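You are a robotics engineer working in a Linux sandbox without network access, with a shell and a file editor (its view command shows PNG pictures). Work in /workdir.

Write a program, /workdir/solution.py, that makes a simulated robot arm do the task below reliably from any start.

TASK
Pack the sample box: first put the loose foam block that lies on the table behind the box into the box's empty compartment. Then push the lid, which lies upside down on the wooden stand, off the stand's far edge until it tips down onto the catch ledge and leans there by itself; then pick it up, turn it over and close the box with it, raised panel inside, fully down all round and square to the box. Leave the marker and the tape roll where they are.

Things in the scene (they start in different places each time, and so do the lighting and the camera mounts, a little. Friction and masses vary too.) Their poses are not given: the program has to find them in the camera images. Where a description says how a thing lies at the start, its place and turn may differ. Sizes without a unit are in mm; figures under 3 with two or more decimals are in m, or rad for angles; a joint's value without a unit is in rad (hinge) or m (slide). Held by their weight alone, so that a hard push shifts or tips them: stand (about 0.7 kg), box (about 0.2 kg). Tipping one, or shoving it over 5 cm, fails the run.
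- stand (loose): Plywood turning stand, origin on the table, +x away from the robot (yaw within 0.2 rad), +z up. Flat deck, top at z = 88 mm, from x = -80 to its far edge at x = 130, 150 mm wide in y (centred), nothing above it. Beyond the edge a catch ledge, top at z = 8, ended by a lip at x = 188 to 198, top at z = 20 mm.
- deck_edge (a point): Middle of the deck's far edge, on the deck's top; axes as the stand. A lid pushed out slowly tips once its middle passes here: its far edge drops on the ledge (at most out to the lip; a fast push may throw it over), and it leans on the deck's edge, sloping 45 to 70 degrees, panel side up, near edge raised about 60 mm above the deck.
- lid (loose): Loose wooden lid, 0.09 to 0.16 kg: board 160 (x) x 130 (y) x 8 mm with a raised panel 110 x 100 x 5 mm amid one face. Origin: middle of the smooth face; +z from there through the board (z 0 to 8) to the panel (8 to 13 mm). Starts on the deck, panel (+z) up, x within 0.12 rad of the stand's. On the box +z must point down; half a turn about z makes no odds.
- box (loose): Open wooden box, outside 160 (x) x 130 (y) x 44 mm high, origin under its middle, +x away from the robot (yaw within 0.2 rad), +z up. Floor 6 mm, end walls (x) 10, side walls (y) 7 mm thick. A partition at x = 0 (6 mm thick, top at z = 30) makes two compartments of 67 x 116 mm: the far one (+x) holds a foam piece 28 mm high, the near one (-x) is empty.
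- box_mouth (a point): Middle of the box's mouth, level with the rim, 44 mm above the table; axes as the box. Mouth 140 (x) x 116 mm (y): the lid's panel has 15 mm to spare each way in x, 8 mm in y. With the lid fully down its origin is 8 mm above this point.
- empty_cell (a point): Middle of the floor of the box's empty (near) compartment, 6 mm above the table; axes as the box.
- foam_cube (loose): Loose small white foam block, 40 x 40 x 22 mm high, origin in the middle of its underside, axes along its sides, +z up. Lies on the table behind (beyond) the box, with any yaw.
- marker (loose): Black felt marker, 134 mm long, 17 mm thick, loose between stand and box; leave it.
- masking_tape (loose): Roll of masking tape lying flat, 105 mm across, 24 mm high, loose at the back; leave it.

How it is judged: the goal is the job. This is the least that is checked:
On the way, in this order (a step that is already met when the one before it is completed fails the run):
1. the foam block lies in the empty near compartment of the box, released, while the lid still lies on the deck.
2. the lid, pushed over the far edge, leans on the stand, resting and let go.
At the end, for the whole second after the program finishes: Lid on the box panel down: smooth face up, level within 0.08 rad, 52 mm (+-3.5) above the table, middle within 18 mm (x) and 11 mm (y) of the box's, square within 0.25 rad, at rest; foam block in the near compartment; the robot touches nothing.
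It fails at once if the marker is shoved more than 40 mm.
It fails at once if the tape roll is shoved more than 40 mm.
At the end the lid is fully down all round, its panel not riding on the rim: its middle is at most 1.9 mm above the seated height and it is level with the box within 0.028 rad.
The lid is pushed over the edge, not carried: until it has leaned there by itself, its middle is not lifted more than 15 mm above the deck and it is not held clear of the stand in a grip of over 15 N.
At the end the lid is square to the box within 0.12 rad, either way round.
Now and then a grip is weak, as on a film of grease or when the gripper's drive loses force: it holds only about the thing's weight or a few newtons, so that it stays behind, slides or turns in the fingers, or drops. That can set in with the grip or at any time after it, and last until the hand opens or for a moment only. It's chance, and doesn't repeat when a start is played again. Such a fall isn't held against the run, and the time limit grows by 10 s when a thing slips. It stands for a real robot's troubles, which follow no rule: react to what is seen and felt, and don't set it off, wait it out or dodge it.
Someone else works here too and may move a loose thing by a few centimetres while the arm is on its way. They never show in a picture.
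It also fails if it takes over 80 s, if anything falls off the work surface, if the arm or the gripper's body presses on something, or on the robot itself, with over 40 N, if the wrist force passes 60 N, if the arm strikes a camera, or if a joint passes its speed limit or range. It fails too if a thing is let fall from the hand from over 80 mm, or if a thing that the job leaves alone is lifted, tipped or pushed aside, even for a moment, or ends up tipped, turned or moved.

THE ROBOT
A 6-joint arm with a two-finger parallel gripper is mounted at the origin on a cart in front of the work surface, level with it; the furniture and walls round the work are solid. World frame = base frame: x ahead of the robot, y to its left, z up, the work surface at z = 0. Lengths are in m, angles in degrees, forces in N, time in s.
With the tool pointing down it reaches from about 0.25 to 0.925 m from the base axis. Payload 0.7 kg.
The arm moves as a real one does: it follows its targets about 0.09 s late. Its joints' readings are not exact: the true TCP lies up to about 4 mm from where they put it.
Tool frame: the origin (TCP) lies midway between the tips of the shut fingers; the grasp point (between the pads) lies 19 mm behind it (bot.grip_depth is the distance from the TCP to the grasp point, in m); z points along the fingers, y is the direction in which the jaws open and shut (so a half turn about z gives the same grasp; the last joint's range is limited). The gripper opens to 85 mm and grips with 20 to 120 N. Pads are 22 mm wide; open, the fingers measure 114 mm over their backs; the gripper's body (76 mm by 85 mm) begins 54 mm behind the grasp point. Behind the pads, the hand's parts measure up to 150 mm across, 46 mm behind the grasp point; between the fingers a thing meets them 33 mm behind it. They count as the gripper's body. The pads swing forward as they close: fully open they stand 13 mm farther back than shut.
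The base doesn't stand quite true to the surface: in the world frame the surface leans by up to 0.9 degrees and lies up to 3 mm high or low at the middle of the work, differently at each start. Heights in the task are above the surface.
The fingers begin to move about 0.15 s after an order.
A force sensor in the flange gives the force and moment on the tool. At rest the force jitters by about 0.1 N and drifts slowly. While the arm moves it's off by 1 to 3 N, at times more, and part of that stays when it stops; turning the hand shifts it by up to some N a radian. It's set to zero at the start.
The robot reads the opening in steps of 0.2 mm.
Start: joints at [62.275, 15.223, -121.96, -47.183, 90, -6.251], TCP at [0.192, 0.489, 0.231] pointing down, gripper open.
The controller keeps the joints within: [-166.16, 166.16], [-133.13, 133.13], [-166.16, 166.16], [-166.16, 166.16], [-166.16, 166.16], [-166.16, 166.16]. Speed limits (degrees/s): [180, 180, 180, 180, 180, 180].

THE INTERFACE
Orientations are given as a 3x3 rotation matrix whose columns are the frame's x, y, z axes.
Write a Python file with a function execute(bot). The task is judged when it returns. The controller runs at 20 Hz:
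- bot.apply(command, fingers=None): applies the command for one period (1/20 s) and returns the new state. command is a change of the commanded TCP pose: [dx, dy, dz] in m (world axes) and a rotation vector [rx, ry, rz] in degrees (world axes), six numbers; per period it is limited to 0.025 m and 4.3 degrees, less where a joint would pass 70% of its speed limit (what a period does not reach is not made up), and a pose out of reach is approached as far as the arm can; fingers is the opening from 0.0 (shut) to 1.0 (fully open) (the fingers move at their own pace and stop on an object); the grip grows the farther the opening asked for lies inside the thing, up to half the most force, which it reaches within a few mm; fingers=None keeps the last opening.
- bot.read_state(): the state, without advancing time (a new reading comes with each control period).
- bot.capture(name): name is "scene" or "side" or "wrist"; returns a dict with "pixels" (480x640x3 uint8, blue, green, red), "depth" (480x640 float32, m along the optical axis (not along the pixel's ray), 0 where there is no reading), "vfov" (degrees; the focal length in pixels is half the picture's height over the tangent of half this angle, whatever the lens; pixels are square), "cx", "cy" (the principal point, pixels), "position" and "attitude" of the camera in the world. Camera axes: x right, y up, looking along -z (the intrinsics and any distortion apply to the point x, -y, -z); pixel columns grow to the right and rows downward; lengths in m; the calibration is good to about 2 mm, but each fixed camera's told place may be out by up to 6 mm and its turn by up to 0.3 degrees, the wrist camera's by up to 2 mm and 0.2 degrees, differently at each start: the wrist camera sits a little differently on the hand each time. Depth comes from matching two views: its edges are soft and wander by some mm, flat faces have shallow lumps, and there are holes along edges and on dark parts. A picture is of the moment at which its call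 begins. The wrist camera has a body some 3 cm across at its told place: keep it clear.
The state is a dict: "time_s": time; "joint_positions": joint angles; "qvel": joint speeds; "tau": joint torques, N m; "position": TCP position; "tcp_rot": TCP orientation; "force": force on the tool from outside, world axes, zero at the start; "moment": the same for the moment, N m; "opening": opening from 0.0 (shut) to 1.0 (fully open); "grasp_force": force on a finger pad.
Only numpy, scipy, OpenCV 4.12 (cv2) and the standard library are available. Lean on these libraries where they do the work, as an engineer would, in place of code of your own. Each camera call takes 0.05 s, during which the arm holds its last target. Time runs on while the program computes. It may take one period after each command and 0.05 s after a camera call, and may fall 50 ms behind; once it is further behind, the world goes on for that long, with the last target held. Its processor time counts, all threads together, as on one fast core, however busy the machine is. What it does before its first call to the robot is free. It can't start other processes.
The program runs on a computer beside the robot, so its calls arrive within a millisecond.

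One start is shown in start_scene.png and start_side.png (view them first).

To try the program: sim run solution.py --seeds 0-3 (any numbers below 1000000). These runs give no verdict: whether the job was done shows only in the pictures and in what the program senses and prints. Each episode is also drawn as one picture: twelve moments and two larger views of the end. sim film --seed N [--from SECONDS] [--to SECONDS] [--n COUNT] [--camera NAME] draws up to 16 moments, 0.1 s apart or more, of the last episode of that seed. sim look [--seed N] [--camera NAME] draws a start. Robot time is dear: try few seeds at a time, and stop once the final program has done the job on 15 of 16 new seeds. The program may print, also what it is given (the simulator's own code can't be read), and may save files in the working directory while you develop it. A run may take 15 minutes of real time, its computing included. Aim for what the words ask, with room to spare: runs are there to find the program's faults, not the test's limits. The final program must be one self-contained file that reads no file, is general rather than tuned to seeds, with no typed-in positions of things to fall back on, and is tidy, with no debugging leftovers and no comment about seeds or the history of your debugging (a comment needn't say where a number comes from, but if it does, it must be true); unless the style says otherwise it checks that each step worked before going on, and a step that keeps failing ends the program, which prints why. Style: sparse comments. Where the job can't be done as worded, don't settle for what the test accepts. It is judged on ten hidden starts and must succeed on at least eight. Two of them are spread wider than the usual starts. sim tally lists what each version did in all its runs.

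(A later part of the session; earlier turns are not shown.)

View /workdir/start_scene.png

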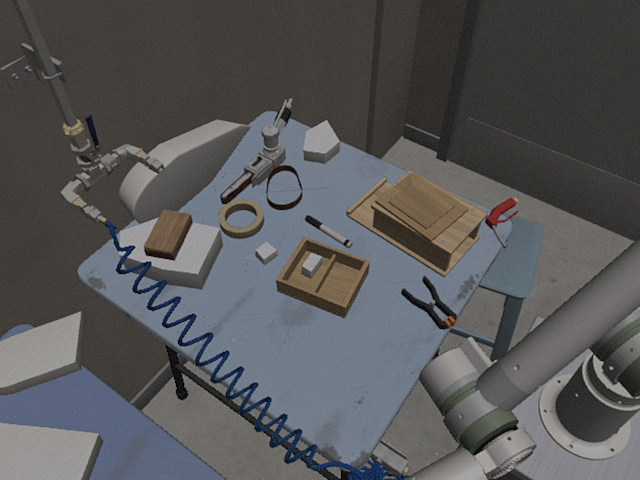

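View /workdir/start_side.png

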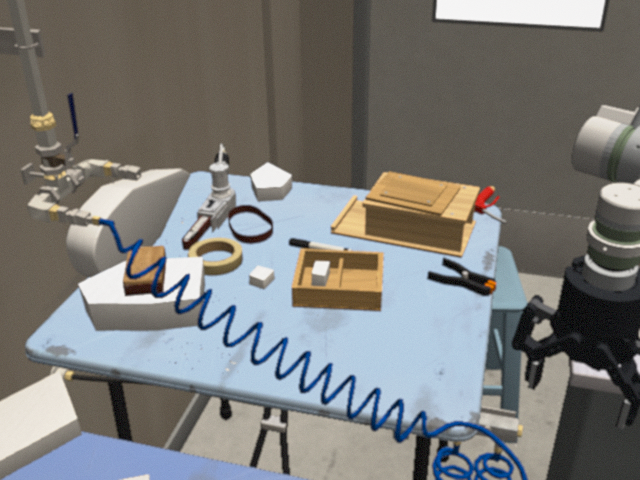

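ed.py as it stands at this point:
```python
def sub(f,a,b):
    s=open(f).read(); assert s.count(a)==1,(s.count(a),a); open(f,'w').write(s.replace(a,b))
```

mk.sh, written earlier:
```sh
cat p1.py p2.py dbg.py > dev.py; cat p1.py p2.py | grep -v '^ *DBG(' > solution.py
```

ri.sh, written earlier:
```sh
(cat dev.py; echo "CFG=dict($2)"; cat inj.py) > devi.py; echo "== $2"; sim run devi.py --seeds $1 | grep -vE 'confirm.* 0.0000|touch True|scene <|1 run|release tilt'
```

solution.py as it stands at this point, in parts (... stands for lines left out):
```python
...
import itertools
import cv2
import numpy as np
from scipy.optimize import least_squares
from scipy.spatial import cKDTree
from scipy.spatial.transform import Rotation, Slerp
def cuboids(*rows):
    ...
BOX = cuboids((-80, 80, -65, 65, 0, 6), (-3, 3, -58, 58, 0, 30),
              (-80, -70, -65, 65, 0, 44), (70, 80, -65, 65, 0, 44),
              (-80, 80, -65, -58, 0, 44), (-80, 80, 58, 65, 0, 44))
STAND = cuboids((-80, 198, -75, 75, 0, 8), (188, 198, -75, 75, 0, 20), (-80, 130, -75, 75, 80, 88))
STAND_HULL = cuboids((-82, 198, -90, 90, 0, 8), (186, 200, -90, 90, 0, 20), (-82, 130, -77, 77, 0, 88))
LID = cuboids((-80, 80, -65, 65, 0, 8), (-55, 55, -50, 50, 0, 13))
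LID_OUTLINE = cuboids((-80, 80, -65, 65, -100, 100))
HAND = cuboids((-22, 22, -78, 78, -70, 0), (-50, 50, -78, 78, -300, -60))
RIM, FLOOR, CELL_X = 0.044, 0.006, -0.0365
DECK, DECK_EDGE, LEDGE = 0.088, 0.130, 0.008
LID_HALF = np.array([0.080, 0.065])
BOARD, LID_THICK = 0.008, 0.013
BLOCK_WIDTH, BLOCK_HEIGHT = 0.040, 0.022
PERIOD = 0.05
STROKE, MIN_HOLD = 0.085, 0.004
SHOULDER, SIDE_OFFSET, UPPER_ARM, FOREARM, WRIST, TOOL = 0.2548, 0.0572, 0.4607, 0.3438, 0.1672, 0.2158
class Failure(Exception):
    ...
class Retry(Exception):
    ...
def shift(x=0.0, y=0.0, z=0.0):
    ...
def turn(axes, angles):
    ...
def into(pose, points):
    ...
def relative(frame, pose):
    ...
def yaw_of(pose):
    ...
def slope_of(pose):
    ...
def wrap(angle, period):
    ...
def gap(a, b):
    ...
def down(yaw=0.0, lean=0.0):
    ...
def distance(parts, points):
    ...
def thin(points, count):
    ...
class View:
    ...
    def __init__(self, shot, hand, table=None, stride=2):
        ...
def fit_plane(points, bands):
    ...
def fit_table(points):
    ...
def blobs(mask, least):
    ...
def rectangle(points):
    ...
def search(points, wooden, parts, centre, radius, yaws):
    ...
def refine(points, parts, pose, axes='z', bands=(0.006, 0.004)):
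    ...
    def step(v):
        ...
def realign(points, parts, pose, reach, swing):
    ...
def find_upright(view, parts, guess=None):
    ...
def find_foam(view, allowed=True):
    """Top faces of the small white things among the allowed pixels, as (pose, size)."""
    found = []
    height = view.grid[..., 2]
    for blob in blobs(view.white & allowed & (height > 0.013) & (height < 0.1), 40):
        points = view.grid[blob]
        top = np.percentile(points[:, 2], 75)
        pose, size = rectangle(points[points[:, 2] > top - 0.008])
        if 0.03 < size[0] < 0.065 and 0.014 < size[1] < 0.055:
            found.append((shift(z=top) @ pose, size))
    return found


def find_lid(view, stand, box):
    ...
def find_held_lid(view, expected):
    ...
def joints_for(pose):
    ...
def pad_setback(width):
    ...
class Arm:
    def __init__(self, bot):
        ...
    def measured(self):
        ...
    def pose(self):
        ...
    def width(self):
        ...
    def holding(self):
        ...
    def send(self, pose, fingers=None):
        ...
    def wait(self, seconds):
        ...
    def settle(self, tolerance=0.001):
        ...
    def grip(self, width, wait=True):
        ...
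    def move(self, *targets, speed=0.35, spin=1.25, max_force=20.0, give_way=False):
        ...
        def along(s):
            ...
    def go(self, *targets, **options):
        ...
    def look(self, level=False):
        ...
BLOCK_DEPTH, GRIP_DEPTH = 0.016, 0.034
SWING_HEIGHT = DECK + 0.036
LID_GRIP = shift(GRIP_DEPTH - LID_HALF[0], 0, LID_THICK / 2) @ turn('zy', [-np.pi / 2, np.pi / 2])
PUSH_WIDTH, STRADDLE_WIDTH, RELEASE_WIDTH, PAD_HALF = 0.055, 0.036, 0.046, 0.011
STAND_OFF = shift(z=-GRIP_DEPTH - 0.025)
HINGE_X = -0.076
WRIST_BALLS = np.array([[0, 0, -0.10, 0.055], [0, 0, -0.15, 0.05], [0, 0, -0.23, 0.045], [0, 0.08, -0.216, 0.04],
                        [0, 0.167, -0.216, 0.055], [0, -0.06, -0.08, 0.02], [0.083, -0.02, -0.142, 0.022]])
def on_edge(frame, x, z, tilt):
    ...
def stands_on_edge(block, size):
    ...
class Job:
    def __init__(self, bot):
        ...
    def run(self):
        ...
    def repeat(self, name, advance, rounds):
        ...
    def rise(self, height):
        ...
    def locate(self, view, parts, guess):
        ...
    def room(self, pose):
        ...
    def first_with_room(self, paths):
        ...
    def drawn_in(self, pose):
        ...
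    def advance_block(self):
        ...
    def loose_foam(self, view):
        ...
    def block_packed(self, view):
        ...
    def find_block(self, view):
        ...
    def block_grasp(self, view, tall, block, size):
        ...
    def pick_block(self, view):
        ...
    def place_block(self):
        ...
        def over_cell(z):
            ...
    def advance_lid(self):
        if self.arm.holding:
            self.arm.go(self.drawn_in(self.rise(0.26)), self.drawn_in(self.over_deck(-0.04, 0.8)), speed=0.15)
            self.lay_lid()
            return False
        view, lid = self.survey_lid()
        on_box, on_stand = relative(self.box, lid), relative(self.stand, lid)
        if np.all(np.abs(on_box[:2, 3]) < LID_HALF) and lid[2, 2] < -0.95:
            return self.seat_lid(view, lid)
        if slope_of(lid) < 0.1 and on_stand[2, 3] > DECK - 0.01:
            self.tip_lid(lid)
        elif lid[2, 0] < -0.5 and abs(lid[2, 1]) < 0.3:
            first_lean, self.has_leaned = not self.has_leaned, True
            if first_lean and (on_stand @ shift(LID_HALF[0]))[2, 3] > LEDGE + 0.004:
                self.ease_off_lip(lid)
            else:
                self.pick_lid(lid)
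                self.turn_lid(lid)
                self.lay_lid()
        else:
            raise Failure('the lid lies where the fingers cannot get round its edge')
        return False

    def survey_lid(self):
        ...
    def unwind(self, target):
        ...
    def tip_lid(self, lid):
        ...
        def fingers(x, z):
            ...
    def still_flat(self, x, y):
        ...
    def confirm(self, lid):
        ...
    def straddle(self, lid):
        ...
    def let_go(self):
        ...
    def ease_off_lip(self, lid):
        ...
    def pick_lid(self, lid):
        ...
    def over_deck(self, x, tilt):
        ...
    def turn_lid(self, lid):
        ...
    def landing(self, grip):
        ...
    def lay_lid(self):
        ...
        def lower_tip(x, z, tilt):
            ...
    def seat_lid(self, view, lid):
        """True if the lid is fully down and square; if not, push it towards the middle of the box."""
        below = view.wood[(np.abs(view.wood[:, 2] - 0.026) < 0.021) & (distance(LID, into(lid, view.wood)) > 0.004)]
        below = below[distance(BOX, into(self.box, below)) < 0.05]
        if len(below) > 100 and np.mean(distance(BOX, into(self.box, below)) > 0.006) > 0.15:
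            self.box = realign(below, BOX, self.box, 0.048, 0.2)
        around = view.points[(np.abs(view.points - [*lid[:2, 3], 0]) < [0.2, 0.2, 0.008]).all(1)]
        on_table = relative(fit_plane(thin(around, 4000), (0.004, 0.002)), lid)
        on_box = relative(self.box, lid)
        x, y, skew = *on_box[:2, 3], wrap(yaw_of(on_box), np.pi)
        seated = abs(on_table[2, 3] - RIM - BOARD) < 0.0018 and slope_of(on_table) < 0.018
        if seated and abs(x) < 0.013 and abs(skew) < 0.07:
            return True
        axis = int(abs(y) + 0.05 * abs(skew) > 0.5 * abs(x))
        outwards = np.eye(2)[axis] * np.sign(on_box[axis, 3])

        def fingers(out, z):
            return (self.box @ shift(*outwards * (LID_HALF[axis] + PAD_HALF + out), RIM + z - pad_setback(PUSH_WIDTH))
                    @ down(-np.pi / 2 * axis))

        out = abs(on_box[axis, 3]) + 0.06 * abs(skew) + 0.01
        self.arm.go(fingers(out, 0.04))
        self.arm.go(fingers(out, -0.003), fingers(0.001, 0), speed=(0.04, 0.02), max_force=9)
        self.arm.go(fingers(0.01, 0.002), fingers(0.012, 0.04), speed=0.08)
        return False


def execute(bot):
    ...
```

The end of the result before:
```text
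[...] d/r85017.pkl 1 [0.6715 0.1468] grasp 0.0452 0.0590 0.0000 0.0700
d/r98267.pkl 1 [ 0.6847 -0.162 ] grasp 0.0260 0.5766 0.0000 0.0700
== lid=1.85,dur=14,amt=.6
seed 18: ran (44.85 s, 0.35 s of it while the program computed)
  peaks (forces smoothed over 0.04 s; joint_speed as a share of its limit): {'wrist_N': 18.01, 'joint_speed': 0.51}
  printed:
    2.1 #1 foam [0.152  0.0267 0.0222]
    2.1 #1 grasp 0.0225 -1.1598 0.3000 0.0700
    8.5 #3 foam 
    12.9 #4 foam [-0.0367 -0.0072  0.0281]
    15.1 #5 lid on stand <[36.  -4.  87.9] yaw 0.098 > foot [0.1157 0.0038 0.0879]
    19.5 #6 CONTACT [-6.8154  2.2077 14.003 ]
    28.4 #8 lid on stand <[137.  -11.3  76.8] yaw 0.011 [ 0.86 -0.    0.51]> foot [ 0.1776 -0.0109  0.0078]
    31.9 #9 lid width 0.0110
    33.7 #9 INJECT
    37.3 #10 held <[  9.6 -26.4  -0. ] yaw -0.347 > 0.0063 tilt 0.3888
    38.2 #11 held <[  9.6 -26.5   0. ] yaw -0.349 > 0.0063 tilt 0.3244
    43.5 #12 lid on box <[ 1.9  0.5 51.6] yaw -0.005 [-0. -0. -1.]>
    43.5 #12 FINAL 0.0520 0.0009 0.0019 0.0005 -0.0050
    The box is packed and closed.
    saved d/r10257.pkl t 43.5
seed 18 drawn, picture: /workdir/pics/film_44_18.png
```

```bash
cd /workdir; python3 - <<'E'
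from ed import sub
sub('p1.py',"""        if 0.03 < size[0]""","""        whole = blob[2:-2, 2:-2].sum() == blob.sum()
        if whole and 0.03 < size[0]""")
sub('p2.py',"""abs(skew) < 0.07:
""","""abs(skew) < 0.07:
            print(f'Lid seated: top at {1000 * on_table[2, 3]:.1f} mm, slope {slope_of(on_table):.3f} rad, '
                  f'off centre by ({1000 * x:.0f}, {1000 * y:.0f}) mm, skew {skew:.2f} rad.')
""")
sub('p2.py',"""                self.ease_off_lip(lid)""","""                print("The lid's foot caught on the lip; easing it down onto the ledge.")
                self.ease_off_lip(lid)""")
E
sh mk.sh; sh ri.sh 20 "lid=2.0,dur=30,amt=.85"; sed -n '/^# Motion/,$p' solution.py; awk 'length>120' solution.py
```

```text
== lid=2.0,dur=30,amt=.85
seed 20: ran (39.72 s, 0.37 s of it while the program computed)
  peaks (forces smoothed over 0.04 s; joint_speed as a share of its limit): {'wrist_N': 15.09, 'joint_speed': 0.51}
  printed:
    2.3 #1 foam [ 0.1367 -0.0278  0.0221]
    2.3 #1 grasp 0.0259 0.6797 0.0000 0.0700
    7.7 #3 foam 
    12.1 #4 foam [-0.0399 -0.007   0.0279]
    14.0 #5 located <[ 497.4 -272.5    0.7] yaw 0.015 > from <[ 497.4 -285.5    1.2] yaw 0.010 >
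    14.0 #5 lid on stand <[52.6  1.1 87.7] yaw -0.045 > foot [ 0.1325 -0.0025  0.088 ]
    18.4 #6 CONTACT [-7.5398  4.2794 13.4292]
    26.9 #8 lid on stand <[136.8   4.9  77.4] yaw 0.004 [ 0.87 -0.    0.5 ]> foot [0.1766 0.0051 0.008 ]
    30.4 #9 lid width 0.0113
    32.4 #9 INJECT
    closing the box: it slipped out of the fingers
    38.3 #11 lid on stand <[ 20.8  55.9 100.9] yaw 0.684 [ 0.    0.01 -1.  ]> foot [0.0829 0.1064 0.1014]
    Stopped: the lid lies crosswise on the deck
    saved d/r75366.pkl t 38.2833
seed 20 drawn, picture: /workdir/pics/film_45_20.png
# Motion

def joints_for(pose):
    """Joint angles for a TCP pose, elbow up; None if it is out of comfortable reach."""
    axis = pose[:3, 2]
    wrist = pose[:3, 3] - TOOL * axis
    q1 = np.arctan2(wrist[1], wrist[0]) - np.arcsin(min(1.0, SIDE_OFFSET / np.hypot(*wrist[:2])))
    out, side = np.array([np.cos(q1), np.sin(q1), 0]), np.array([-np.sin(q1), np.cos(q1), 0])
    pitch = np.pi / 2 - np.arctan2(axis @ out, -axis[2])
    r, z = wrist @ out - WRIST * np.sin(pitch), wrist[2] - SHOULDER - WRIST * np.cos(pitch)
    bend = (r * r + z * z - UPPER_ARM ** 2 - FOREARM ** 2) / (2 * UPPER_ARM * FOREARM)
    q6 = np.arctan2(-side @ pose[:3, 0], -side @ pose[:3, 1])
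    if not -0.96 < bend < 0.95 or abs(q6) > 2.8:
        return None
    elbow = np.arccos(bend)
    q2 = np.arctan2(r, z) - np.arctan2(FOREARM * np.sin(elbow), UPPER_ARM + FOREARM * bend)
    return np.array([q1, q2, -elbow, pitch - q2 - elbow, np.arccos(-axis @ side), q6])


def pad_setback(width):
    """How far the fingertips stand behind the TCP at an opening."""
    return 0.0569 - np.sqrt(0.0571 ** 2 - (width / 2 - 0.0049) ** 2)


class Arm:
    def __init__(self, bot):
        self.bot = bot
        self.state = bot.read_state()
        self.table = np.eye(4)
        self.command = self.measured()
        self.squeezing = False

    def measured(self):
        pose = shift(*self.state['position'])
        pose[:3, :3] = self.state['tcp_rot']
        return pose

    @property
    def pose(self):
        return relative(self.table, self.measured())

    @property
    def width(self):
        return self.state['opening'] * STROKE

    @property
    def holding(self):
        return self.squeezing and self.width > MIN_HOLD

    def send(self, pose, fingers=None):
        rotation = Rotation.from_matrix(pose[:3, :3] @ self.command[:3, :3].T).as_rotvec(degrees=True)
        self.state = self.bot.apply([*(pose[:3, 3] - self.command[:3, 3]), *rotation], fingers)
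        self.command = pose

    def wait(self, seconds):
        for _ in range(round(seconds / PERIOD)):
            self.send(self.command)

    def settle(self, tolerance=0.001):
        self.wait(0.1)
        for _ in range(20):
            if gap(self.measured(), self.command) < tolerance and np.abs(self.state['qvel']).max() < 0.8:
                break
            self.wait(PERIOD)

    def grip(self, width, wait=True):
        self.squeezing = width == 0
        self.send(self.command, width / STROKE)
        if wait:
            self.wait(0.25)
            for _ in range(15):
                before = self.width
                self.wait(0.1)
                if abs(self.width - before) < 0.0003:
                    break

    def move(self, *targets, speed=0.35, spin=1.25, max_force=20.0, give_way=False):
        """Move smoothly through the targets. Backs off and returns False on contact.

        speed is one value or one per target. With give_way the hand rises while it is pushed upwards.
        """
        keys = np.array([self.command, *(self.table @ target for target in targets)])
        knots = np.arange(len(keys))
        slerp = Slerp(knots, Rotation.from_matrix(keys[:, :3, :3]))

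        def along(s):
            poses = np.tile(np.eye(4), (len(s), 1, 1))
            poses[:, :3, :3] = slerp(s).as_matrix()
            poses[:, :3, 3] = np.transpose([np.interp(s, knots, keys[:, i, 3]) for i in range(3)])
            return poses

        s = np.linspace(0, knots[-1], 10 * len(targets) + 1)
        poses, turns = along(s), slerp(s)
        joints = [joints_for(pose) for pose in poses]
        if any(q is None for q in joints):
            raise Retry('a pose is out of reach')
        speeds = np.repeat(np.broadcast_to(speed, len(targets)), 10)
        spans = np.max([np.linalg.norm(np.diff(poses[:, :3, 3], axis=0), axis=1) / speeds,
                        (turns[1:] * turns[:-1].inv()).magnitude() / spin,
                        np.abs(np.diff(joints, axis=0)).max(1) / 1.6], axis=0)
        clock = np.r_[0, np.cumsum(spans + 1e-6)]
        pace = np.convolve(np.ones(int(clock[-1] / PERIOD) + 1), np.ones(6))
        loaded = self.holding
        trail, forces, lift = [self.command] * 9, [self.state['force']] * 10, 0.0
        for pose in along(np.interp(np.cumsum(pace) / pace.sum() * clock[-1], clock, s)):
            if give_way:
                lift = np.clip(0.95 * lift + 0.0001 * max(0.0, forces[-1][2] - forces[0][2] - 1.5), 0, 0.002)
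            self.send(shift(z=lift) @ pose)
            if np.linalg.norm(np.subtract(self.state['force'], forces[-10])) > max_force:
                self.contact = self.pose
                for earlier in trail[:-9:-1]:
                    self.send(earlier)
                self.wait(0.2)
                return False
            if loaded and not self.holding:
                raise Retry('it slipped out of the fingers')
            trail.append(pose)
            forces.append(self.state['force'])
        return True

    def go(self, *targets, **options):
        if not self.move(*targets, **options):
            raise Retry('the hand ran into something')

    def look(self, level=False):
        """Wrist picture once the arm is at rest; level=True also measures the work surface."""
        self.settle(0.003)
        view = View(self.bot.capture('wrist'), self.measured(), None if level else self.table)
        self.table = view.table
        return view


# The job

BLOCK_DEPTH, GRIP_DEPTH = 0.016, 0.034
SWING_HEIGHT = DECK + 0.036
LID_GRIP = shift(GRIP_DEPTH - LID_HALF[0], 0, LID_THICK / 2) @ turn('zy', [-np.pi / 2, np.pi / 2])
PUSH_WIDTH, STRADDLE_WIDTH, RELEASE_WIDTH, PAD_HALF = 0.055, 0.036, 0.046, 0.011
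STAND_OFF = shift(z=-GRIP_DEPTH - 0.025)
HINGE_X = -0.076
WRIST_BALLS = np.array([[0, 0, -0.10, 0.055], [0, 0, -0.15, 0.05], [0, 0, -0.23, 0.045], [0, 0.08, -0.216, 0.04],
                        [0, 0.167, -0.216, 0.055], [0, -0.06, -0.08, 0.02], [0.083, -0.02, -0.142, 0.022]])


def on_edge(frame, x, z, tilt):
    """Lid panel down with its free edge at (x, z) of the frame and the gripped edge raised by tilt."""
    return frame @ shift(x, 0, z) @ turn('y', -tilt) @ shift(LID_HALF[0], 0, BOARD) @ turn('y', np.pi)


def stands_on_edge(block, size):
    return size[1] < BLOCK_HEIGHT + 0.004 and abs(block[2, 3] - BLOCK_WIDTH - FLOOR / 2) < 0.006


class Job:
    def __init__(self, bot):
        self.arm = Arm(bot)
        scene = View(bot.capture('scene'), self.arm.measured(), stride=1)
        self.box, self.stand = find_upright(scene, BOX), find_upright(scene, STAND)
        if self.box is None or self.stand is None:
            raise Failure('the box or the stand is not in the scene picture')
        points = scene.points[(scene.points[:, 0] > self.box[0, 3] + 0.1) & (np.abs(scene.points[:, 2] - 0.27) < 0.25)]
        self.clutter = cKDTree(thin(points[distance(STAND, into(self.stand, points)) > 0.04], 40000))
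        self.packed_foam = None
        self.lid_site = 'stand'
        self.has_leaned = False
        self.lean = 0.0

    def run(self):
        self.repeat('packing the foam block', self.advance_block, 5)
        self.repeat('closing the box', self.advance_lid, 10)

    def repeat(self, name, advance, rounds):
        """Look and act until advance() sees that its part of the job is done."""
        trouble = 'no progress'
        for _ in range(rounds):
            try:
                if advance():
                    return
            except Retry as error:
                trouble = error
                print(f'{name}: {trouble}')
        raise Failure(f'{name} keeps failing: {trouble}')

    def rise(self, height):
        pose = self.arm.pose
        return shift(z=max(0.0, height - pose[2, 3])) @ pose

    def locate(self, view, parts, guess):
        pose = find_upright(view, parts, guess)
        if pose is None:
            raise Retry('the box or the stand is not where it was')
        return pose

    def room(self, pose):
        """Clearance between the clutter and generous balls round the wrist."""
        if joints_for(self.arm.table @ shift(0.005) @ pose) is None:
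            return -np.inf
        balls = WRIST_BALLS[:, :3] @ pose[:3, :3].T + pose[:3, 3]
        return np.min(self.clutter.query(balls, k=[4], distance_upper_bound=0.1)[0][:, 0] - WRIST_BALLS[:, 3])

    def first_with_room(self, paths):
        """The first path with ample room for the wrist, or else the roomiest."""
        room, path = max(((min(0.02, *map(self.room, path)), path) for path in paths), key=lambda pair: pair[0])
        if room < -0.01:
            raise Failure('there is no room for the wrist')
        return path

    def drawn_in(self, pose):
        """The pose, brought towards the robot until the wrist has room."""
        return self.first_with_room([shift(-x) @ pose] for x in np.arange(0, 0.2, 0.01))[0]

    # Foam block

    def advance_block(self):
        arm = self.arm
        arm.go(self.rise(0.1), self.box @ shift(0.1, -0.02, 0.27) @ down())
        view = arm.look(level=self.packed_foam is None)
        self.box = self.locate(view, BOX, self.box)
        if self.packed_foam is None:
            inside = (np.abs(into(self.box, view.grid)[..., :2]) < LID_HALF).all(-1)
            self.packed_foam = [(relative(self.box, pose), size) for pose, size in find_foam(view, inside)]
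        if not arm.holding:
            if self.block_packed(view):
                return True
            self.pick_block(view)
        self.place_block()
        return False

    def loose_foam(self, view):
        """White things near the box, other than the foam piece that it held at the start."""
        allowed = np.linalg.norm(into(self.box, view.grid), axis=-1) < 0.3
        for pose, size in self.packed_foam:
            local = into(self.box @ pose, view.grid)
            allowed &= (np.abs(local[..., :2]) > size / 2 + 0.006).any(-1) | (local[..., 2] > 0.005)
        return find_foam(view, allowed)

    def block_packed(self, view):
        tops = [relative(self.box, pose)[:3, 3] for pose, _ in self.loose_foam(view)]
        return any(np.all(np.abs(top - [CELL_X, 0, FLOOR + BLOCK_HEIGHT]) < [0.022, 0.05, 0.005]) for top in tops)

    def find_block(self, view):
        things = self.loose_foam(view)
        if not things:
            raise Retry('the foam block is not in view')
        return min(things, key=lambda t: np.abs(t[1] - BLOCK_WIDTH).sum() + abs(t[0][2, 3] - BLOCK_HEIGHT))

    def block_grasp(self, view, tall, block, size):
        """Hand yaw, lean about the jaw axis and opening that keep the hand and its camera clear."""
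        across = yaw_of(self.box) + wrap(yaw_of(block) - yaw_of(self.box), np.pi / 2)
        options = [(yaw, width) for width in (0.07, 0.056, 0.046) for yaw in (across, across - np.pi / 2)]
        options.append((yaw_of(self.box), 0.07))
        if stands_on_edge(block, size):
            options = [(wrap(yaw_of(block), np.pi), 0.06)]
        beside = (np.abs(into(block, view.points)[:, :2]) > size / 2 + 0.012).any(1)
        points = np.r_[tall, view.points[beside | view.wooden[view.valid]]]
        local = into(block, points)
        points = points[(local[:, 2] > 0.005 - BLOCK_DEPTH) & (np.abs(local) < 0.25).all(1)]
        best = (-np.inf,)
        for lean, (yaw, width) in itertools.product((0.0, 0.3), options):
            side = 1000 * width / 2
            swept = cuboids((-9, 9, -side - 11, side + 11, -300, 0), (-20, 20, -side - 32, side + 32, -300, -45),
                            (-20, 20, -70, 70, -300, -70), (-40, 40, -43, 43, -300, -73),
                            (-50, 50, -50, 50, -300, -125), (60, 106, -43, 3, -300, -120))
            gaps = distance(swept, into(shift(*block[:3, 3]) @ down(yaw, lean), points))
            room = np.partition(gaps, 8)[8] if len(gaps) > 8 else np.inf
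            best = max(best, (room, yaw, lean, width))
            if room > 0.012:
                break
        if best[0] < 0.002:
            raise Retry('there is no room for the hand round the foam block')
        return best[1:]

    def pick_block(self, view):
        arm = self.arm
        block, size = self.find_block(view)
        tall = view.points[view.points[:, 2] > max(RIM, block[2, 3]) + 0.015]
        for _ in range(4):
            yaw, self.lean, width = self.block_grasp(view, tall, block, size)
            aim = shift(*block[:3, 3]) @ down(yaw, self.lean)
            arm.grip(width, wait=False)
            arm.go(shift(z=0.1) @ aim, shift(z=0.04) @ aim, speed=(0.35, 0.15))
            view = arm.look()
            block, size = self.find_block(view)
            if gap(aim, block) < 0.008:
                break
        else:
            raise Retry('the foam block does not stay put')
        grasp = shift(*block[:3, 3]) @ down(yaw, self.lean)
        if stands_on_edge(block, size):
            inwards = np.sign(relative(grasp, self.box)[1, 3])
            arm.go(grasp @ shift(z=0.014), grasp @ shift(0, 0.043 * inwards, 0.014), speed=0.04, max_force=7)
            raise Retry('the foam block stood on edge and had to be laid flat')
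        arm.go(shift(z=0.022) @ grasp, shift(z=-BLOCK_DEPTH) @ grasp, speed=(0.06, 0.03), max_force=8)
        arm.grip(0.0)
        if abs(arm.width - BLOCK_WIDTH) > 0.009:
            arm.grip(width)
            raise Retry('the fingers missed the foam block')

    def place_block(self):
        arm = self.arm
        inboard = -0.006 * np.sign(self.box[1, 3])

        def over_cell(z):
            return self.box @ shift(CELL_X, inboard, z + BLOCK_HEIGHT - BLOCK_DEPTH) @ down(0.0, self.lean)

        arm.go(self.rise(0.082), over_cell(0.07), speed=(0.15, 0.3))
        view = arm.look()
        self.box = self.locate(view, BOX, self.box)
        if arm.holding and not self.block_packed(view):
            arm.move(over_cell(RIM + 0.014), over_cell(FLOOR + 0.002), speed=(0.08, 0.03), max_force=7)
        arm.grip(BLOCK_WIDTH + 0.008)
        arm.go(self.rise(RIM + 0.025), speed=0.15)

    # Lid

    def advance_lid(self):
        if self.arm.holding:
            self.arm.go(self.drawn_in(self.rise(0.26)), self.drawn_in(self.over_deck(-0.04, 0.8)), speed=0.15)
            self.lay_lid()
            return False
        view, lid = self.survey_lid()
        on_box, on_stand = relative(self.box, lid), relative(self.stand, lid)
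        if np.all(np.abs(on_box[:2, 3]) < LID_HALF) and lid[2, 2] < -0.95:
            return self.seat_lid(view, lid)
        if slope_of(lid) < 0.1 and on_stand[2, 3] > DECK - 0.01:
            self.tip_lid(lid)
        elif lid[2, 0] < -0.5 and abs(lid[2, 1]) < 0.3:
            first_lean, self.has_leaned = not self.has_leaned, True
            if first_lean and (on_stand @ shift(LID_HALF[0]))[2, 3] > LEDGE + 0.004:
                print("The lid's foot caught on the lip; easing it down onto the ledge.")
                self.ease_off_lip(lid)
            else:
                self.pick_lid(lid)
                self.turn_lid(lid)
                self.lay_lid()
        else:
            raise Failure('the lid lies where the fingers cannot get round its edge')
        return False

    def survey_lid(self):
        """Look for the lid from above, first where it should be."""
        arm = self.arm
        for site in sorted(('stand', 'box', 'between'), key=lambda name: name != self.lid_site):
            if site == 'stand':
                spot = self.stand @ shift(0.17, -0.025, 0.27) @ turn('y', 0.3) @ down(-np.pi / 2)
            elif site == 'box':
                spot = self.box @ shift(-0.02, -0.035, 0.22) @ down(-np.pi / 2)
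            else:
                spot = shift(0.05, -0.06, 0.36) @ shift(*(self.box[:3, 3] + self.stand[:3, 3]) / 2) @ down(-np.pi / 2)
            arm.go(self.drawn_in(self.rise(min(0.17, arm.pose[2, 3] + 0.05))), *self.unwind(spot), spot)
            arm.grip(PUSH_WIDTH, wait=False)
            view = arm.look()
            if site == 'stand':
                self.stand = self.locate(view, STAND, self.stand)
            lid = find_lid(view, self.stand, self.box)
            if lid is not None:
                self.lid_site = site
                return view, lid
        raise Retry('the lid is not in view')

    def unwind(self, target):
        """A waypoint that takes a large turn of the hand through the middle of the last joint's range."""
        if self.arm.pose[1, 0] * target[1, 0] > -0.3:
            return []
        return [shift(*target[:2, 3], max(target[2, 3], 0.25)) @ down()]

    def tip_lid(self, lid):
        """Push the lid over the deck's edge with two fingertips, which also squares it to the edge."""
        arm = self.arm

        def fingers(x, z):
            return self.stand @ shift(x - LID_HALF[0] - PAD_HALF, y, DECK + z - pad_setback(PUSH_WIDTH)) @ down()

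        local = relative(self.stand, lid)
        if abs(yaw_of(local)) > 0.6:
            raise Failure('the lid lies crosswise on the deck')
        start, y = local[0, 3] - 0.007 - 0.07 * abs(yaw_of(local)), local[1, 3]
        arm.go(fingers(start, 0.05))
        self.confirm(lid)
        arm.go(fingers(start, 0.02), speed=0.1, max_force=9)
        arm.go(fingers(start, 0.008), speed=0.03, max_force=7)
        touched = not arm.move(fingers(start, -0.005), speed=0.01, max_force=4)
        height = 0.003 + (arm.contact[2, 3] - fingers(start, 0)[2, 3] if touched else 0)
        arm.go(fingers(start, height))
        arm.settle()
        # The path rises a little, or else the pads' friction would clamp the lid to the deck.
        end, raised = DECK_EDGE + 0.004, height + 0.002
        arm.go(fingers(min(start + 0.008, end), height), fingers(end - 0.006, raised), fingers(end, raised),
               speed=(0.012, 0.04, 0.015), max_force=12, give_way=True)
        for _ in range(3):
            arm.wait(0.15)
            arm.go(fingers(end - 0.008, raised), speed=0.03)
            arm.wait(0.3)
            if not self.still_flat(end, y):
                break
            end += 0.003
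            arm.go(fingers(end, raised), speed=0.012, max_force=12, give_way=True)
        arm.go(fingers(end - 0.025, 0.03), fingers(end - 0.03, 0.08), speed=0.15)

    def still_flat(self, x, y):
        """Whether a lid with its middle at (x, y) of the stand still has its near end down."""
        points = into(self.stand @ shift(x - LID_HALF[0] + 0.012, y, DECK), self.arm.look().wood)
        heights = points[(np.abs(points[:, :2]) < [0.007, 0.04]).all(1), 2]
        return len(heights) > 20 and 0.005 < np.median(heights) < 0.02

    def confirm(self, lid):
        """Check from close by that the lid still lies where it was seen."""
        view = self.arm.look()
        points = thin(view.wood[view.wood[:, 2] > RIM + 0.01], 8000)
        off = np.minimum(distance(STAND_HULL, into(self.stand, points)), distance(LID, into(lid, points)))
        if np.sum((off > 0.0055) & (off < 0.05)) > 0.03 * np.sum(off < 0.05):
            raise Retry('the lid or the stand has been moved')

    def straddle(self, lid):
        """Bring the open fingers round the lid's raised edge."""
        arm = self.arm
        ready = lid @ LID_GRIP @ STAND_OFF
        arm.grip(STRADDLE_WIDTH, wait=False)
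        arm.go(*self.unwind(ready), ready @ shift(z=-0.03), ready)
        self.confirm(lid)
        if not arm.move(lid @ LID_GRIP, speed=0.06, max_force=8):
            self.let_go()
            raise Retry('the fingers ran into the lid')

    def let_go(self):
        self.arm.grip(STRADDLE_WIDTH)
        self.arm.go(self.arm.pose @ STAND_OFF, speed=0.1)

    def ease_off_lip(self, lid):
        """Steepen the lid about the deck's edge, loose between the fingers, so that its foot drops on the ledge."""
        self.straddle(lid)
        self.arm.grip(LID_THICK + 0.002)
        edge = self.stand @ shift(DECK_EDGE, 0, DECK)
        grasp = relative(edge, lid) @ shift(-0.003, 0, 0.001) @ LID_GRIP
        arc = [edge @ turn('y', angle) @ grasp for angle in np.linspace(0, 1.25 - slope_of(lid), 4)]
        self.arm.move(*arc, speed=0.02, spin=0.3, max_force=12)
        self.let_go()

    def pick_lid(self, lid):
        self.straddle(lid)
        self.arm.grip(0.0)
        if not MIN_HOLD < self.arm.width < LID_THICK + 0.005:
            self.let_go()
            raise Retry('the fingers missed the lid')

    def over_deck(self, x, tilt):
        return on_edge(self.stand, x, SWING_HEIGHT, tilt) @ LID_GRIP

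    def turn_lid(self, lid):
        """Draw the lid up its slope and swing it through the vertical, low over the deck."""
        lifted = shift(z=0.006) @ lid
        foot = lifted[2, 3] + LID_HALF[0] * lid[2, 0]
        path = [lifted @ LID_GRIP, lifted @ shift((DECK + 0.025 - foot) / lid[2, 0]) @ LID_GRIP]
        upright = self.over_deck(0.05, np.pi / 2)
        if lid[2, 2] < 0:
            path += [upright @ turn('z', -np.pi), upright @ turn('z', -np.pi / 2)]
        path += [upright] + [self.drawn_in(self.over_deck(*at)) for at in ((0.0, 1.2), (-0.04, 0.8), (-0.06, 0.35))]
        self.arm.go(*path, speed=0.18, max_force=16)

    def landing(self, grip):
        """Hover and touch-down poses, with the lid as flat as the room for the wrist allows."""
        return self.first_with_room([on_edge(self.box, HINGE_X, RIM + z, tilt) @ grip for z in (0.025, 0.002)]
                                    for tilt in np.arange(0.35, 0.9, 0.05))

    def lay_lid(self):
        """Set the free edge on the near wall, lower the other on one finger and draw that finger out."""
        arm = self.arm
        self.lid_site = 'box'
        hover, touch = self.landing(LID_GRIP)
        arm.go(self.drawn_in(shift(z=0.05) @ hover), hover, speed=(0.25, 0.15))
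        for _ in range(3):
            view = arm.look()
            self.box = self.locate(view, BOX, self.box)
            grip = relative(find_held_lid(view, arm.pose @ np.linalg.inv(LID_GRIP)), arm.pose)
            hover, touch = self.landing(grip)
            aligned = gap(hover, arm.pose) < 0.012
            arm.go(hover, speed=0.1)
            if aligned:
                break
        if not arm.holding:
            raise Retry('it slipped out of the fingers')
        arm.move(touch, speed=0.04, max_force=6)
        in_box = relative(self.box, on_edge(self.box, HINGE_X, RIM, 0.0) @ grip)
        depth = LID_HALF[0] + grip[0, 3] - 0.006

        def lower_tip(x, z, tilt):
            return (self.box @ shift(HINGE_X + 2 * LID_HALF[0] + x, in_box[1, 3], RIM + z) @ turn('y', -tilt)
                    @ shift(*-in_box[:3, 3]) @ in_box @ shift(0, RELEASE_WIDTH / 2, pad_setback(RELEASE_WIDTH)))

        release = self.first_with_room(
            [lower_tip(-0.003 - depth * np.cos(tilt), 0.011, tilt), lower_tip(0.012, 0.010, tilt),
             lower_tip(0.014, 0.025, tilt)] for tilt in np.arange(0.66, 1.15, 0.05))
        arm.grip(RELEASE_WIDTH)
        arm.go(*release, speed=0.045, spin=0.4, max_force=12)

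    def seat_lid(self, view, lid):
        """True if the lid is fully down and square; if not, push it towards the middle of the box."""
        below = view.wood[(np.abs(view.wood[:, 2] - 0.026) < 0.021) & (distance(LID, into(lid, view.wood)) > 0.004)]
        below = below[distance(BOX, into(self.box, below)) < 0.05]
        if len(below) > 100 and np.mean(distance(BOX, into(self.box, below)) > 0.006) > 0.15:
            self.box = realign(below, BOX, self.box, 0.048, 0.2)
        around = view.points[(np.abs(view.points - [*lid[:2, 3], 0]) < [0.2, 0.2, 0.008]).all(1)]
        on_table = relative(fit_plane(thin(around, 4000), (0.004, 0.002)), lid)
        on_box = relative(self.box, lid)
        x, y, skew = *on_box[:2, 3], wrap(yaw_of(on_box), np.pi)
        seated = abs(on_table[2, 3] - RIM - BOARD) < 0.0018 and slope_of(on_table) < 0.018
        if seated and abs(x) < 0.013 and abs(skew) < 0.07:
            print(f'Lid seated: top at {1000 * on_table[2, 3]:.1f} mm, slope {slope_of(on_table):.3f} rad, '
                  f'off centre by ({1000 * x:.0f}, {1000 * y:.0f}) mm, skew {skew:.2f} rad.')
            return True
        axis = int(abs(y) + 0.05 * abs(skew) > 0.5 * abs(x))
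        outwards = np.eye(2)[axis] * np.sign(on_box[axis, 3])

        def fingers(out, z):
            return (self.box @ shift(*outwards * (LID_HALF[axis] + PAD_HALF + out), RIM + z - pad_setback(PUSH_WIDTH))
                    @ down(-np.pi / 2 * axis))

        out = abs(on_box[axis, 3]) + 0.06 * abs(skew) + 0.01
        self.arm.go(fingers(out, 0.04))
        self.arm.go(fingers(out, -0.003), fingers(0.001, 0), speed=(0.04, 0.02), max_force=9)
        self.arm.go(fingers(0.01, 0.002), fingers(0.012, 0.04), speed=0.08)
        return False


def execute(bot):
    cv2.setNumThreads(1)
    try:
        Job(bot).run()
        print('The box is packed and closed.')
    except Failure as error:
        print(f'Stopped: {error}')
```

```bash
cd /workdir; python3 - <<'E'
from ed import sub
f='p2.py'
def between(f,a,b,new):
    s=open(f).read(); i=s.index(a); j=s.index(b,i); open(f,'w').write(s[:i]+new+s[j:])
between(f,"            side = 1000","            gaps =","")
sub(f,"distance(swept,","distance(swept_by_hand(width),")
sub(f,"class Arm:",'''def swept_by_hand(width):
    """Space that pads, links, body and camera pass through on the way in along the tool axis."""
    side = 1000 * width / 2
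    return cuboids((-9, 9, -side - 11, side + 11, -300, 0), (-20, 20, -side - 32, side + 32, -300, -45),
                   (-20, 20, -70, 70, -300, -70), (-40, 40, -43, 43, -300, -73),
                   (-50, 50, -50, 50, -300, -125), (60, 106, -43, 3, -300, -120))


class Arm:''')
sub(f,"        self.squeezing = False\n","        self.squeezing = False\n        self.contact = None\n")
sub(f,"HINGE_X = -0.076\n","HINGE_X = -0.076  # where the lid's free edge is set down on the box's near wall\n# Centres in the tool frame, and radii.\n")
s=open(f).read().replace('self.lean','self.hand_lean');open(f,'w').write(s)
E
sh mk.sh; awk 'length>120' solution.py; grep -n DBG solution.py; python3 -c "
import glob,pickle,numpy as np
for n in glob.glob('d/r*.pkl'):
    S,L=pickle.load(open(n,'rb'));w=[round(s['time_s'],1) for s in L if (9<s['opening']*85<12.9 or 33<s['opening']*85<35.8 or 36.5<s['opening']*85<38.5) and s['grasp_force']<30]
    if len(w)>8:print(n,w)
"; sim run solution.py --seeds 100-107
```

```text
d/r27259.pkl [6.6, 6.7, 6.7, 6.8, 6.8, 6.9, 6.9, 7.0, 7.0, 7.1, 28.9, 29.0, 29.0, 29.1, 29.1, 29.2, 29.2, 29.3, 29.3, 29.4, 29.4, 29.5, 29.5, 29.6, 29.6, 29.7, 29.7, 29.8, 29.8, 29.9, 29.9, 30.0, 30.0, 30.1, 30.1, 30.2, 30.2, 30.3, 30.3, 30.4, 30.4, 30.5, 30.5, 30.6, 30.6, 30.7, 30.7, 30.8, 30.8, 31.4, 35.7, 35.9]
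d/r43879.pkl [6.9, 6.9, 7.0, 7.0, 7.1, 7.1, 7.2, 7.2, 7.3, 7.3]
seed 100: ran (43.25 s, 0.3 s of it while the program computed)
  peaks (forces smoothed over 0.04 s; joint_speed as a share of its limit): {'wrist_N': 17.29, 'joint_speed': 0.51}
  printed:
    Lid seated: top at 52.0 mm, slope 0.001 rad, off centre by (5, 2) mm, skew 0.02 rad.
    The box is packed and closed.
seed 101: ran (42.59 s, 0.34 s of it while the program computed)
  peaks (forces smoothed over 0.04 s; joint_speed as a share of its limit): {'wrist_N': 12.5, 'joint_speed': 0.51}
  printed:
    Lid seated: top at 52.0 mm, slope 0.000 rad, off centre by (0, -0) mm, skew 0.01 rad.
    The box is packed and closed.
seed 102: ran (41.86 s, 0.31 s of it while the program computed)
  peaks (forces smoothed over 0.04 s; joint_speed as a share of its limit): {'wrist_N': 17.78, 'joint_speed': 0.51}
  printed:
    Lid seated: top at 51.6 mm, slope 0.000 rad, off centre by (5, -1) mm, skew 0.00 rad.
    The box is packed and closed.
seed 103: ran (42.47 s, 0.32 s of it while the program computed)
  peaks (forces smoothed over 0.04 s; joint_speed as a share of its limit): {'wrist_N': 14.55, 'joint_speed': 0.51}
  printed:
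    Lid seated: top at 51.9 mm, slope 0.001 rad, off centre by (0, 4) mm, skew 0.04 rad.
    The box is packed and closed.
seed 104: ran (42.03 s, 0.28 s of it while the program computed)
  peaks (forces smoothed over 0.04 s; joint_speed as a share of its limit): {'wrist_N': 16.98, 'joint_speed': 0.51}
  printed:
    Lid seated: top at 52.2 mm, slope 0.000 rad, off centre by (4, 3) mm, skew 0.03 rad.
    The box is packed and closed.
seed 105: ran (43.71 s, 0.31 s of it while the program computed)
  peaks (forces smoothed over 0.04 s; joint_speed as a share of its limit): {'wrist_N': 13.37, 'joint_speed': 0.51}
  printed:
    Lid seated: top at 51.9 mm, slope 0.001 rad, off centre by (1, 2) mm, skew 0.01 rad.
    The box is packed and closed.
seed 106: ran (41.84 s, 0.29 s of it while the program computed)
  peaks (forces smoothed over 0.04 s; joint_speed as a share of its limit): {'wrist_N': 16.82, 'joint_speed': 0.51}
  printed:
    Lid seated: top at 52.2 mm, slope 0.000 rad, off centre by (3, 0) mm, skew 0.00 rad.
    The box is packed and closed.
seed 107: ran (42.99 s, 0.34 s of it while the program computed)
  peaks (forces smoothed over 0.04 s; joint_speed as a share of its limit): {'wrist_N': 16.43, 'joint_speed': 0.51}
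  printed:
    Lid seated: top at 51.9 mm, slope 0.002 rad, off centre by (4, 1) mm, skew 0.01 rad.
    The box is packed and closed.
seed 100 drawn, picture: /workdir/pics/film_53_100.png
seed 101 drawn, picture: /workdir/pics/film_53_101.png
seed 102 drawn, picture: /workdir/pics/film_53_102.png
seed 103 drawn, picture: /workdir/pics/film_53_103.png
seed 104 drawn, picture: /workdir/pics/film_53_104.png
seed 105 drawn, picture: /workdir/pics/film_53_105.png
seed 106 drawn, picture: /workdir/pics/film_53_106.png
seed 107 drawn, picture: /workdir/pics/film_53_107.png
8 run
```

```bash
cd /workdir; python3 -c "
exec(open('lib.py').read())
S,L=load('r27259');trace(L,28.6,32.2,5)"; sim run solution.py --seeds 108-115; python3 -c "
import cv2,glob,numpy as np
a=[cv2.resize(cv2.imread(sorted(glob.glob(f'pics/film_*_{s}.png'))[-1])[675:,600:][110:400,20:490],None,fx=1,fy=1) for s in range(100,116)]
cv2.imwrite('d/a.png',np.vstack([np.hstack(a[i:i+4]) for i in range(0,16,4)]))"
```

View /workdir/d/a.png

```text
28.64 [ 613.9 -239.8  125.5] [0.1 0.3 0.2] [1.6 1.8 1.5] [-0.02  0.47  0.04] 15.3 0.3
28.89 [ 614.3 -240.   126.1] [ 0.5  0.1 -0.7] [2.7 1.5 3.2] [-0.09 -0.21  0.11] 11.0 58.6
29.14 [ 610.7 -238.   139.7] [  8.6   0.6 -13.5] [ 2.   1.2 -0.2] [-0.02  0.55  0.03] 12.4 16.1
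29.39 [ 591.6 -233.6  179.4] [ 10.2   2.3 -12.7] [1.  1.1 1.2] [-0.05  0.51  0.04] 12.4 16.1
29.64 [ 570.9 -231.   218.5] [  9.8   2.2 -11.4] [ 1.7  0.9 -1. ] [-0.02  0.54  0.04] 12.4 16.1
29.89 [ 554.6 -231.5  233.9] [ 1.6  0.4 -5.6] [ 0.8  0.9 -0.3] [-0.04  0.39  0.03] 12.4 15.4
30.14 [ 546.  -230.5  244.3] [ 1.8  0.1 -5.3] [ 0.1  2.2 -1. ] [-0.05  0.21  0.07] 12.4 15.5
30.39 [ 539.6 -229.7  253.2] [-0.1  0.3  5.1] [ 0.8  0.2 -0.1] [-0.04 -0.02  0.06] 12.4 15.7
30.64 [ 537.1 -229.4  247. ] [-1.4  0.5 10. ] [ 0.4  0.7 -0.1] [-0.1 -0.3  0.1] 12.4 15.9
30.89 [ 539.  -229.7  228. ] [-1.6  0.5 11.2] [ 1.8  1.4 -1.8] [-0.07 -0.43  0.07] 14.8 0.1
31.14 [ 545.6 -230.8  200.8] [-2.7  0.5 15.3] [1.2 0.  1.1] [-0.07 -0.59  0.08] 15.0 0.2
31.39 [ 551.4 -231.5  174.3] [-0.4  0.3  3.3] [ 0.5  0.1 -2.6] [-0.15 -1.39  0.06] 9.4 16.3
31.64 [ 551.8 -217.2  170.7] [  0.6 -16.5   0.3] [ 1.5 -1.  -1.2] [-0.11 -0.83  0.14] 6.6 60.0
31.89 [ 550.9 -159.3  170.1] [  0.9 -20.8   1. ] [-0.8  1.6 -0.6] [-0.09 -0.86  0.06] 6.6 60.0
32.14 [549.7 -96.9 169. ] [  1.  -20.5   1.1] [ 2.4  0.  -0.6] [-0.09 -0.84  0.06] 6.6 60.0
seed 108: ran (42.0 s, 0.3 s of it while the program computed)
  peaks (forces smoothed over 0.04 s; joint_speed as a share of its limit): {'wrist_N': 17.66, 'joint_speed': 0.51}
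  printed:
    Lid seated: top at 52.2 mm, slope 0.001 rad, off centre by (6, 3) mm, skew 0.02 rad.
    The box is packed and closed.
seed 109: ran (41.56 s, 0.31 s of it while the program computed)
  peaks (forces smoothed over 0.04 s; joint_speed as a share of its limit): {'wrist_N': 15.4, 'joint_speed': 0.51}
  printed:
    Lid seated: top at 52.1 mm, slope 0.001 rad, off centre by (2, 1) mm, skew 0.01 rad.
    The box is packed and closed.
seed 110: ran (42.22 s, 0.37 s of it while the program computed)
  peaks (forces smoothed over 0.04 s; joint_speed as a share of its limit): {'wrist_N': 14.09, 'joint_speed': 0.51}
  printed:
    Lid seated: top at 51.9 mm, slope 0.000 rad, off centre by (2, 0) mm, skew 0.01 rad.
    The box is packed and closed.
seed 111: ran (42.79 s, 0.34 s of it while the program computed)
  peaks (forces smoothed over 0.04 s; joint_speed as a share of its limit): {'wrist_N': 16.82, 'joint_speed': 0.51}
  printed:
    Lid seated: top at 52.1 mm, slope 0.000 rad, off centre by (5, 2) mm, skew 0.02 rad.
    The box is packed and closed.
seed 112: ran (42.65 s, 0.25 s of it while the program computed)
  peaks (forces smoothed over 0.04 s; joint_speed as a share of its limit): {'wrist_N': 14.12, 'joint_speed': 0.51}
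  printed:
    Lid seated: top at 52.2 mm, slope 0.001 rad, off centre by (1, 3) mm, skew 0.03 rad.
    The box is packed and closed.
seed 113: ran (42.63 s, 0.28 s of it while the program computed)
  peaks (forces smoothed over 0.04 s; joint_speed as a share of its limit): {'wrist_N': 14.59, 'joint_speed': 0.51}
  printed:
    Lid seated: top at 51.8 mm, slope 0.001 rad, off centre by (2, 0) mm, skew 0.00 rad.
    The box is packed and closed.
seed 114: ran (41.98 s, 0.28 s of it while the program computed)
  peaks (forces smoothed over 0.04 s; joint_speed as a share of its limit): {'wrist_N': 17.01, 'joint_speed': 0.51}
  printed:
    Lid seated: top at 52.0 mm, slope 0.001 rad, off centre by (4, 1) mm, skew 0.00 rad.
    The box is packed and closed.
seed 115: ran (41.43 s, 0.28 s of it while the program computed)
  peaks (forces smoothed over 0.04 s; joint_speed as a share of its limit): {'wrist_N': 13.73, 'joint_speed': 0.51}
  printed:
    Lid seated: top at 52.0 mm, slope 0.000 rad, off centre by (3, -2) mm, skew -0.01 rad.
    The box is packed and closed.
seed 108 drawn, picture: /workdir/pics/film_61_108.png
seed 109 drawn, picture: /workdir/pics/film_61_109.png
seed 110 drawn, picture: /workdir/pics/film_61_110.png
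seed 111 drawn, picture: /workdir/pics/film_61_111.png
seed 112 drawn, picture: /workdir/pics/film_61_112.png
seed 113 drawn, picture: /workdir/pics/film_61_113.png
seed 114 drawn, picture: /workdir/pics/film_61_114.png
seed 115 drawn, picture: /workdir/pics/film_61_115.png
8 run
```

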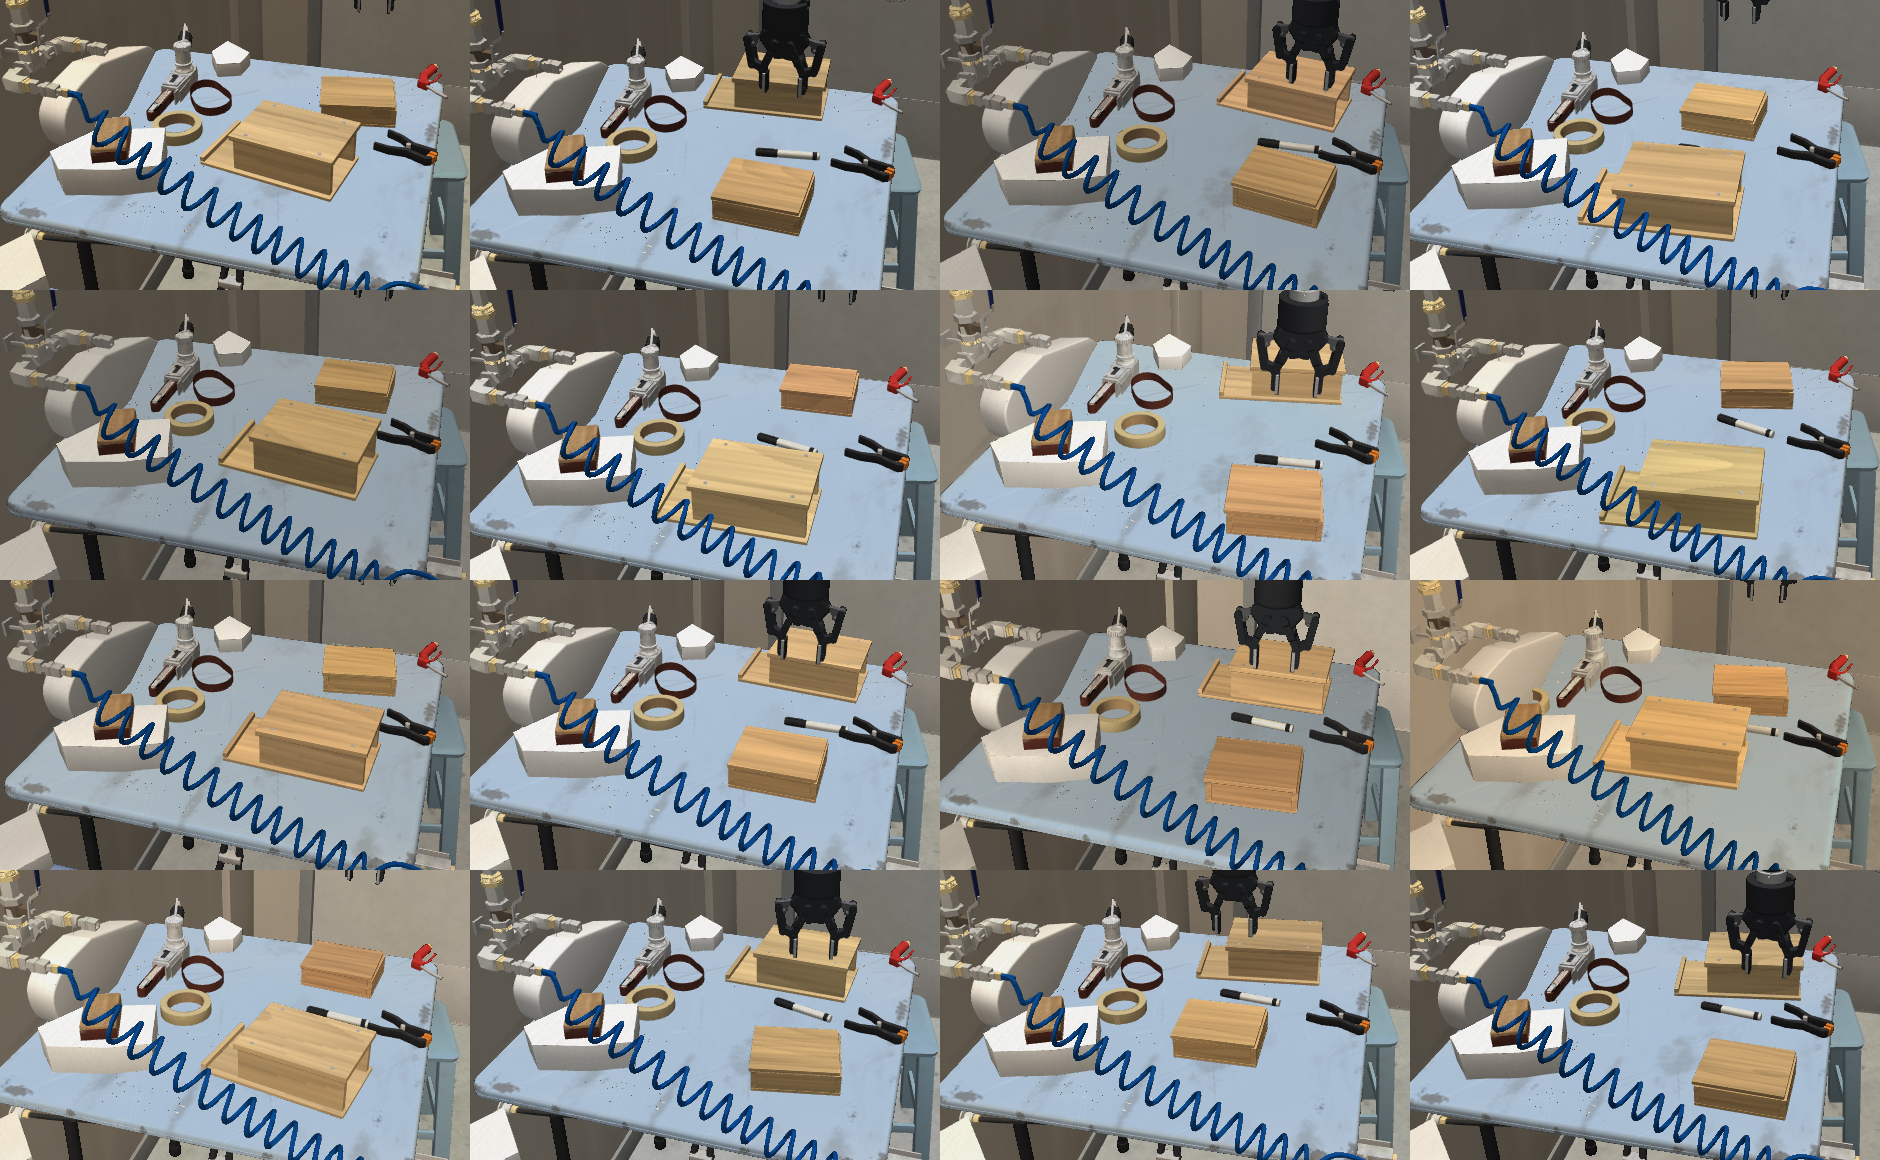

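```bash
cd /workdir; sim tally; python3 -m py_compile solution.py && grep -nEi 'DBG|pickle|open\(|seed' solution.py; wc -l solution.py; head -14 solution.py
```

```text
versions 1-14: 34 runs
version 15, devi.py: 1 runs, on seeds 1; peak wrist force 12 N, highest fall 20 mm, largest shift of a thing to be left alone 1 mm
version 16, devi.py: 1 runs, on seeds 14; peak wrist force 12 N, highest fall 20 mm, largest shift of a thing to be left alone 1 mm
version 17, devi.py: 1 runs, on seeds 15; peak wrist force 39 N, highest fall 39 mm, largest shift of a thing to be left alone 0 mm
version 18, devi.py: 1 runs, on seeds 11; peak wrist force 15 N, highest fall 33 mm, largest shift of a thing to be left alone 0 mm
version 19, devi.py: 1 runs, on seeds 14; peak wrist force 43 N, highest fall 16 mm, largest shift of a thing to be left alone 259 mm
version 20, devi.py: 1 runs, on seeds 16; peak wrist force 18 N, highest fall 17 mm, largest shift of a thing to be left alone 0 mm
version 21, devi.py: 1 runs, on seeds 17; peak wrist force 38 N, highest fall 25 mm, largest shift of a thing to be left alone 0 mm
version 22, devi.py: 1 runs, on seeds 18; peak wrist force 29 N, highest fall 0 mm, largest shift of a thing to be left alone 0 mm
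version 23, devi.py: 1 runs, on seeds 19; peak wrist force 13 N, highest fall 2 mm, largest shift of a thing to be left alone 0 mm
version 24, devi.py: 1 runs, on seeds 18; peak wrist force 18 N, highest fall 22 mm, largest shift of a thing to be left alone 0 mm
version 25, devi.py: 1 runs, on seeds 20; peak wrist force 15 N, highest fall 5 mm, largest shift of a thing to be left alone 0 mm
version 26, solution.py as it stands: 16 runs, on seeds 100-115; peak wrist force 18 N, highest fall 2 mm, largest shift of a thing to be left alone 0 mm
825 solution.py
"""Pack the sample box: foam block in, lid tipped off its stand, turned over and laid on the box.

Poses are 4x4 matrices in the table frame: the base frame levelled to the measured work surface.
Lengths are in m, angles in rad.
"""
import itertools

import cv2
import numpy as np
from scipy.optimize import least_squares
from scipy.spatial import cKDTree
from scipy.spatial.transform import Rotation, Slerp
```

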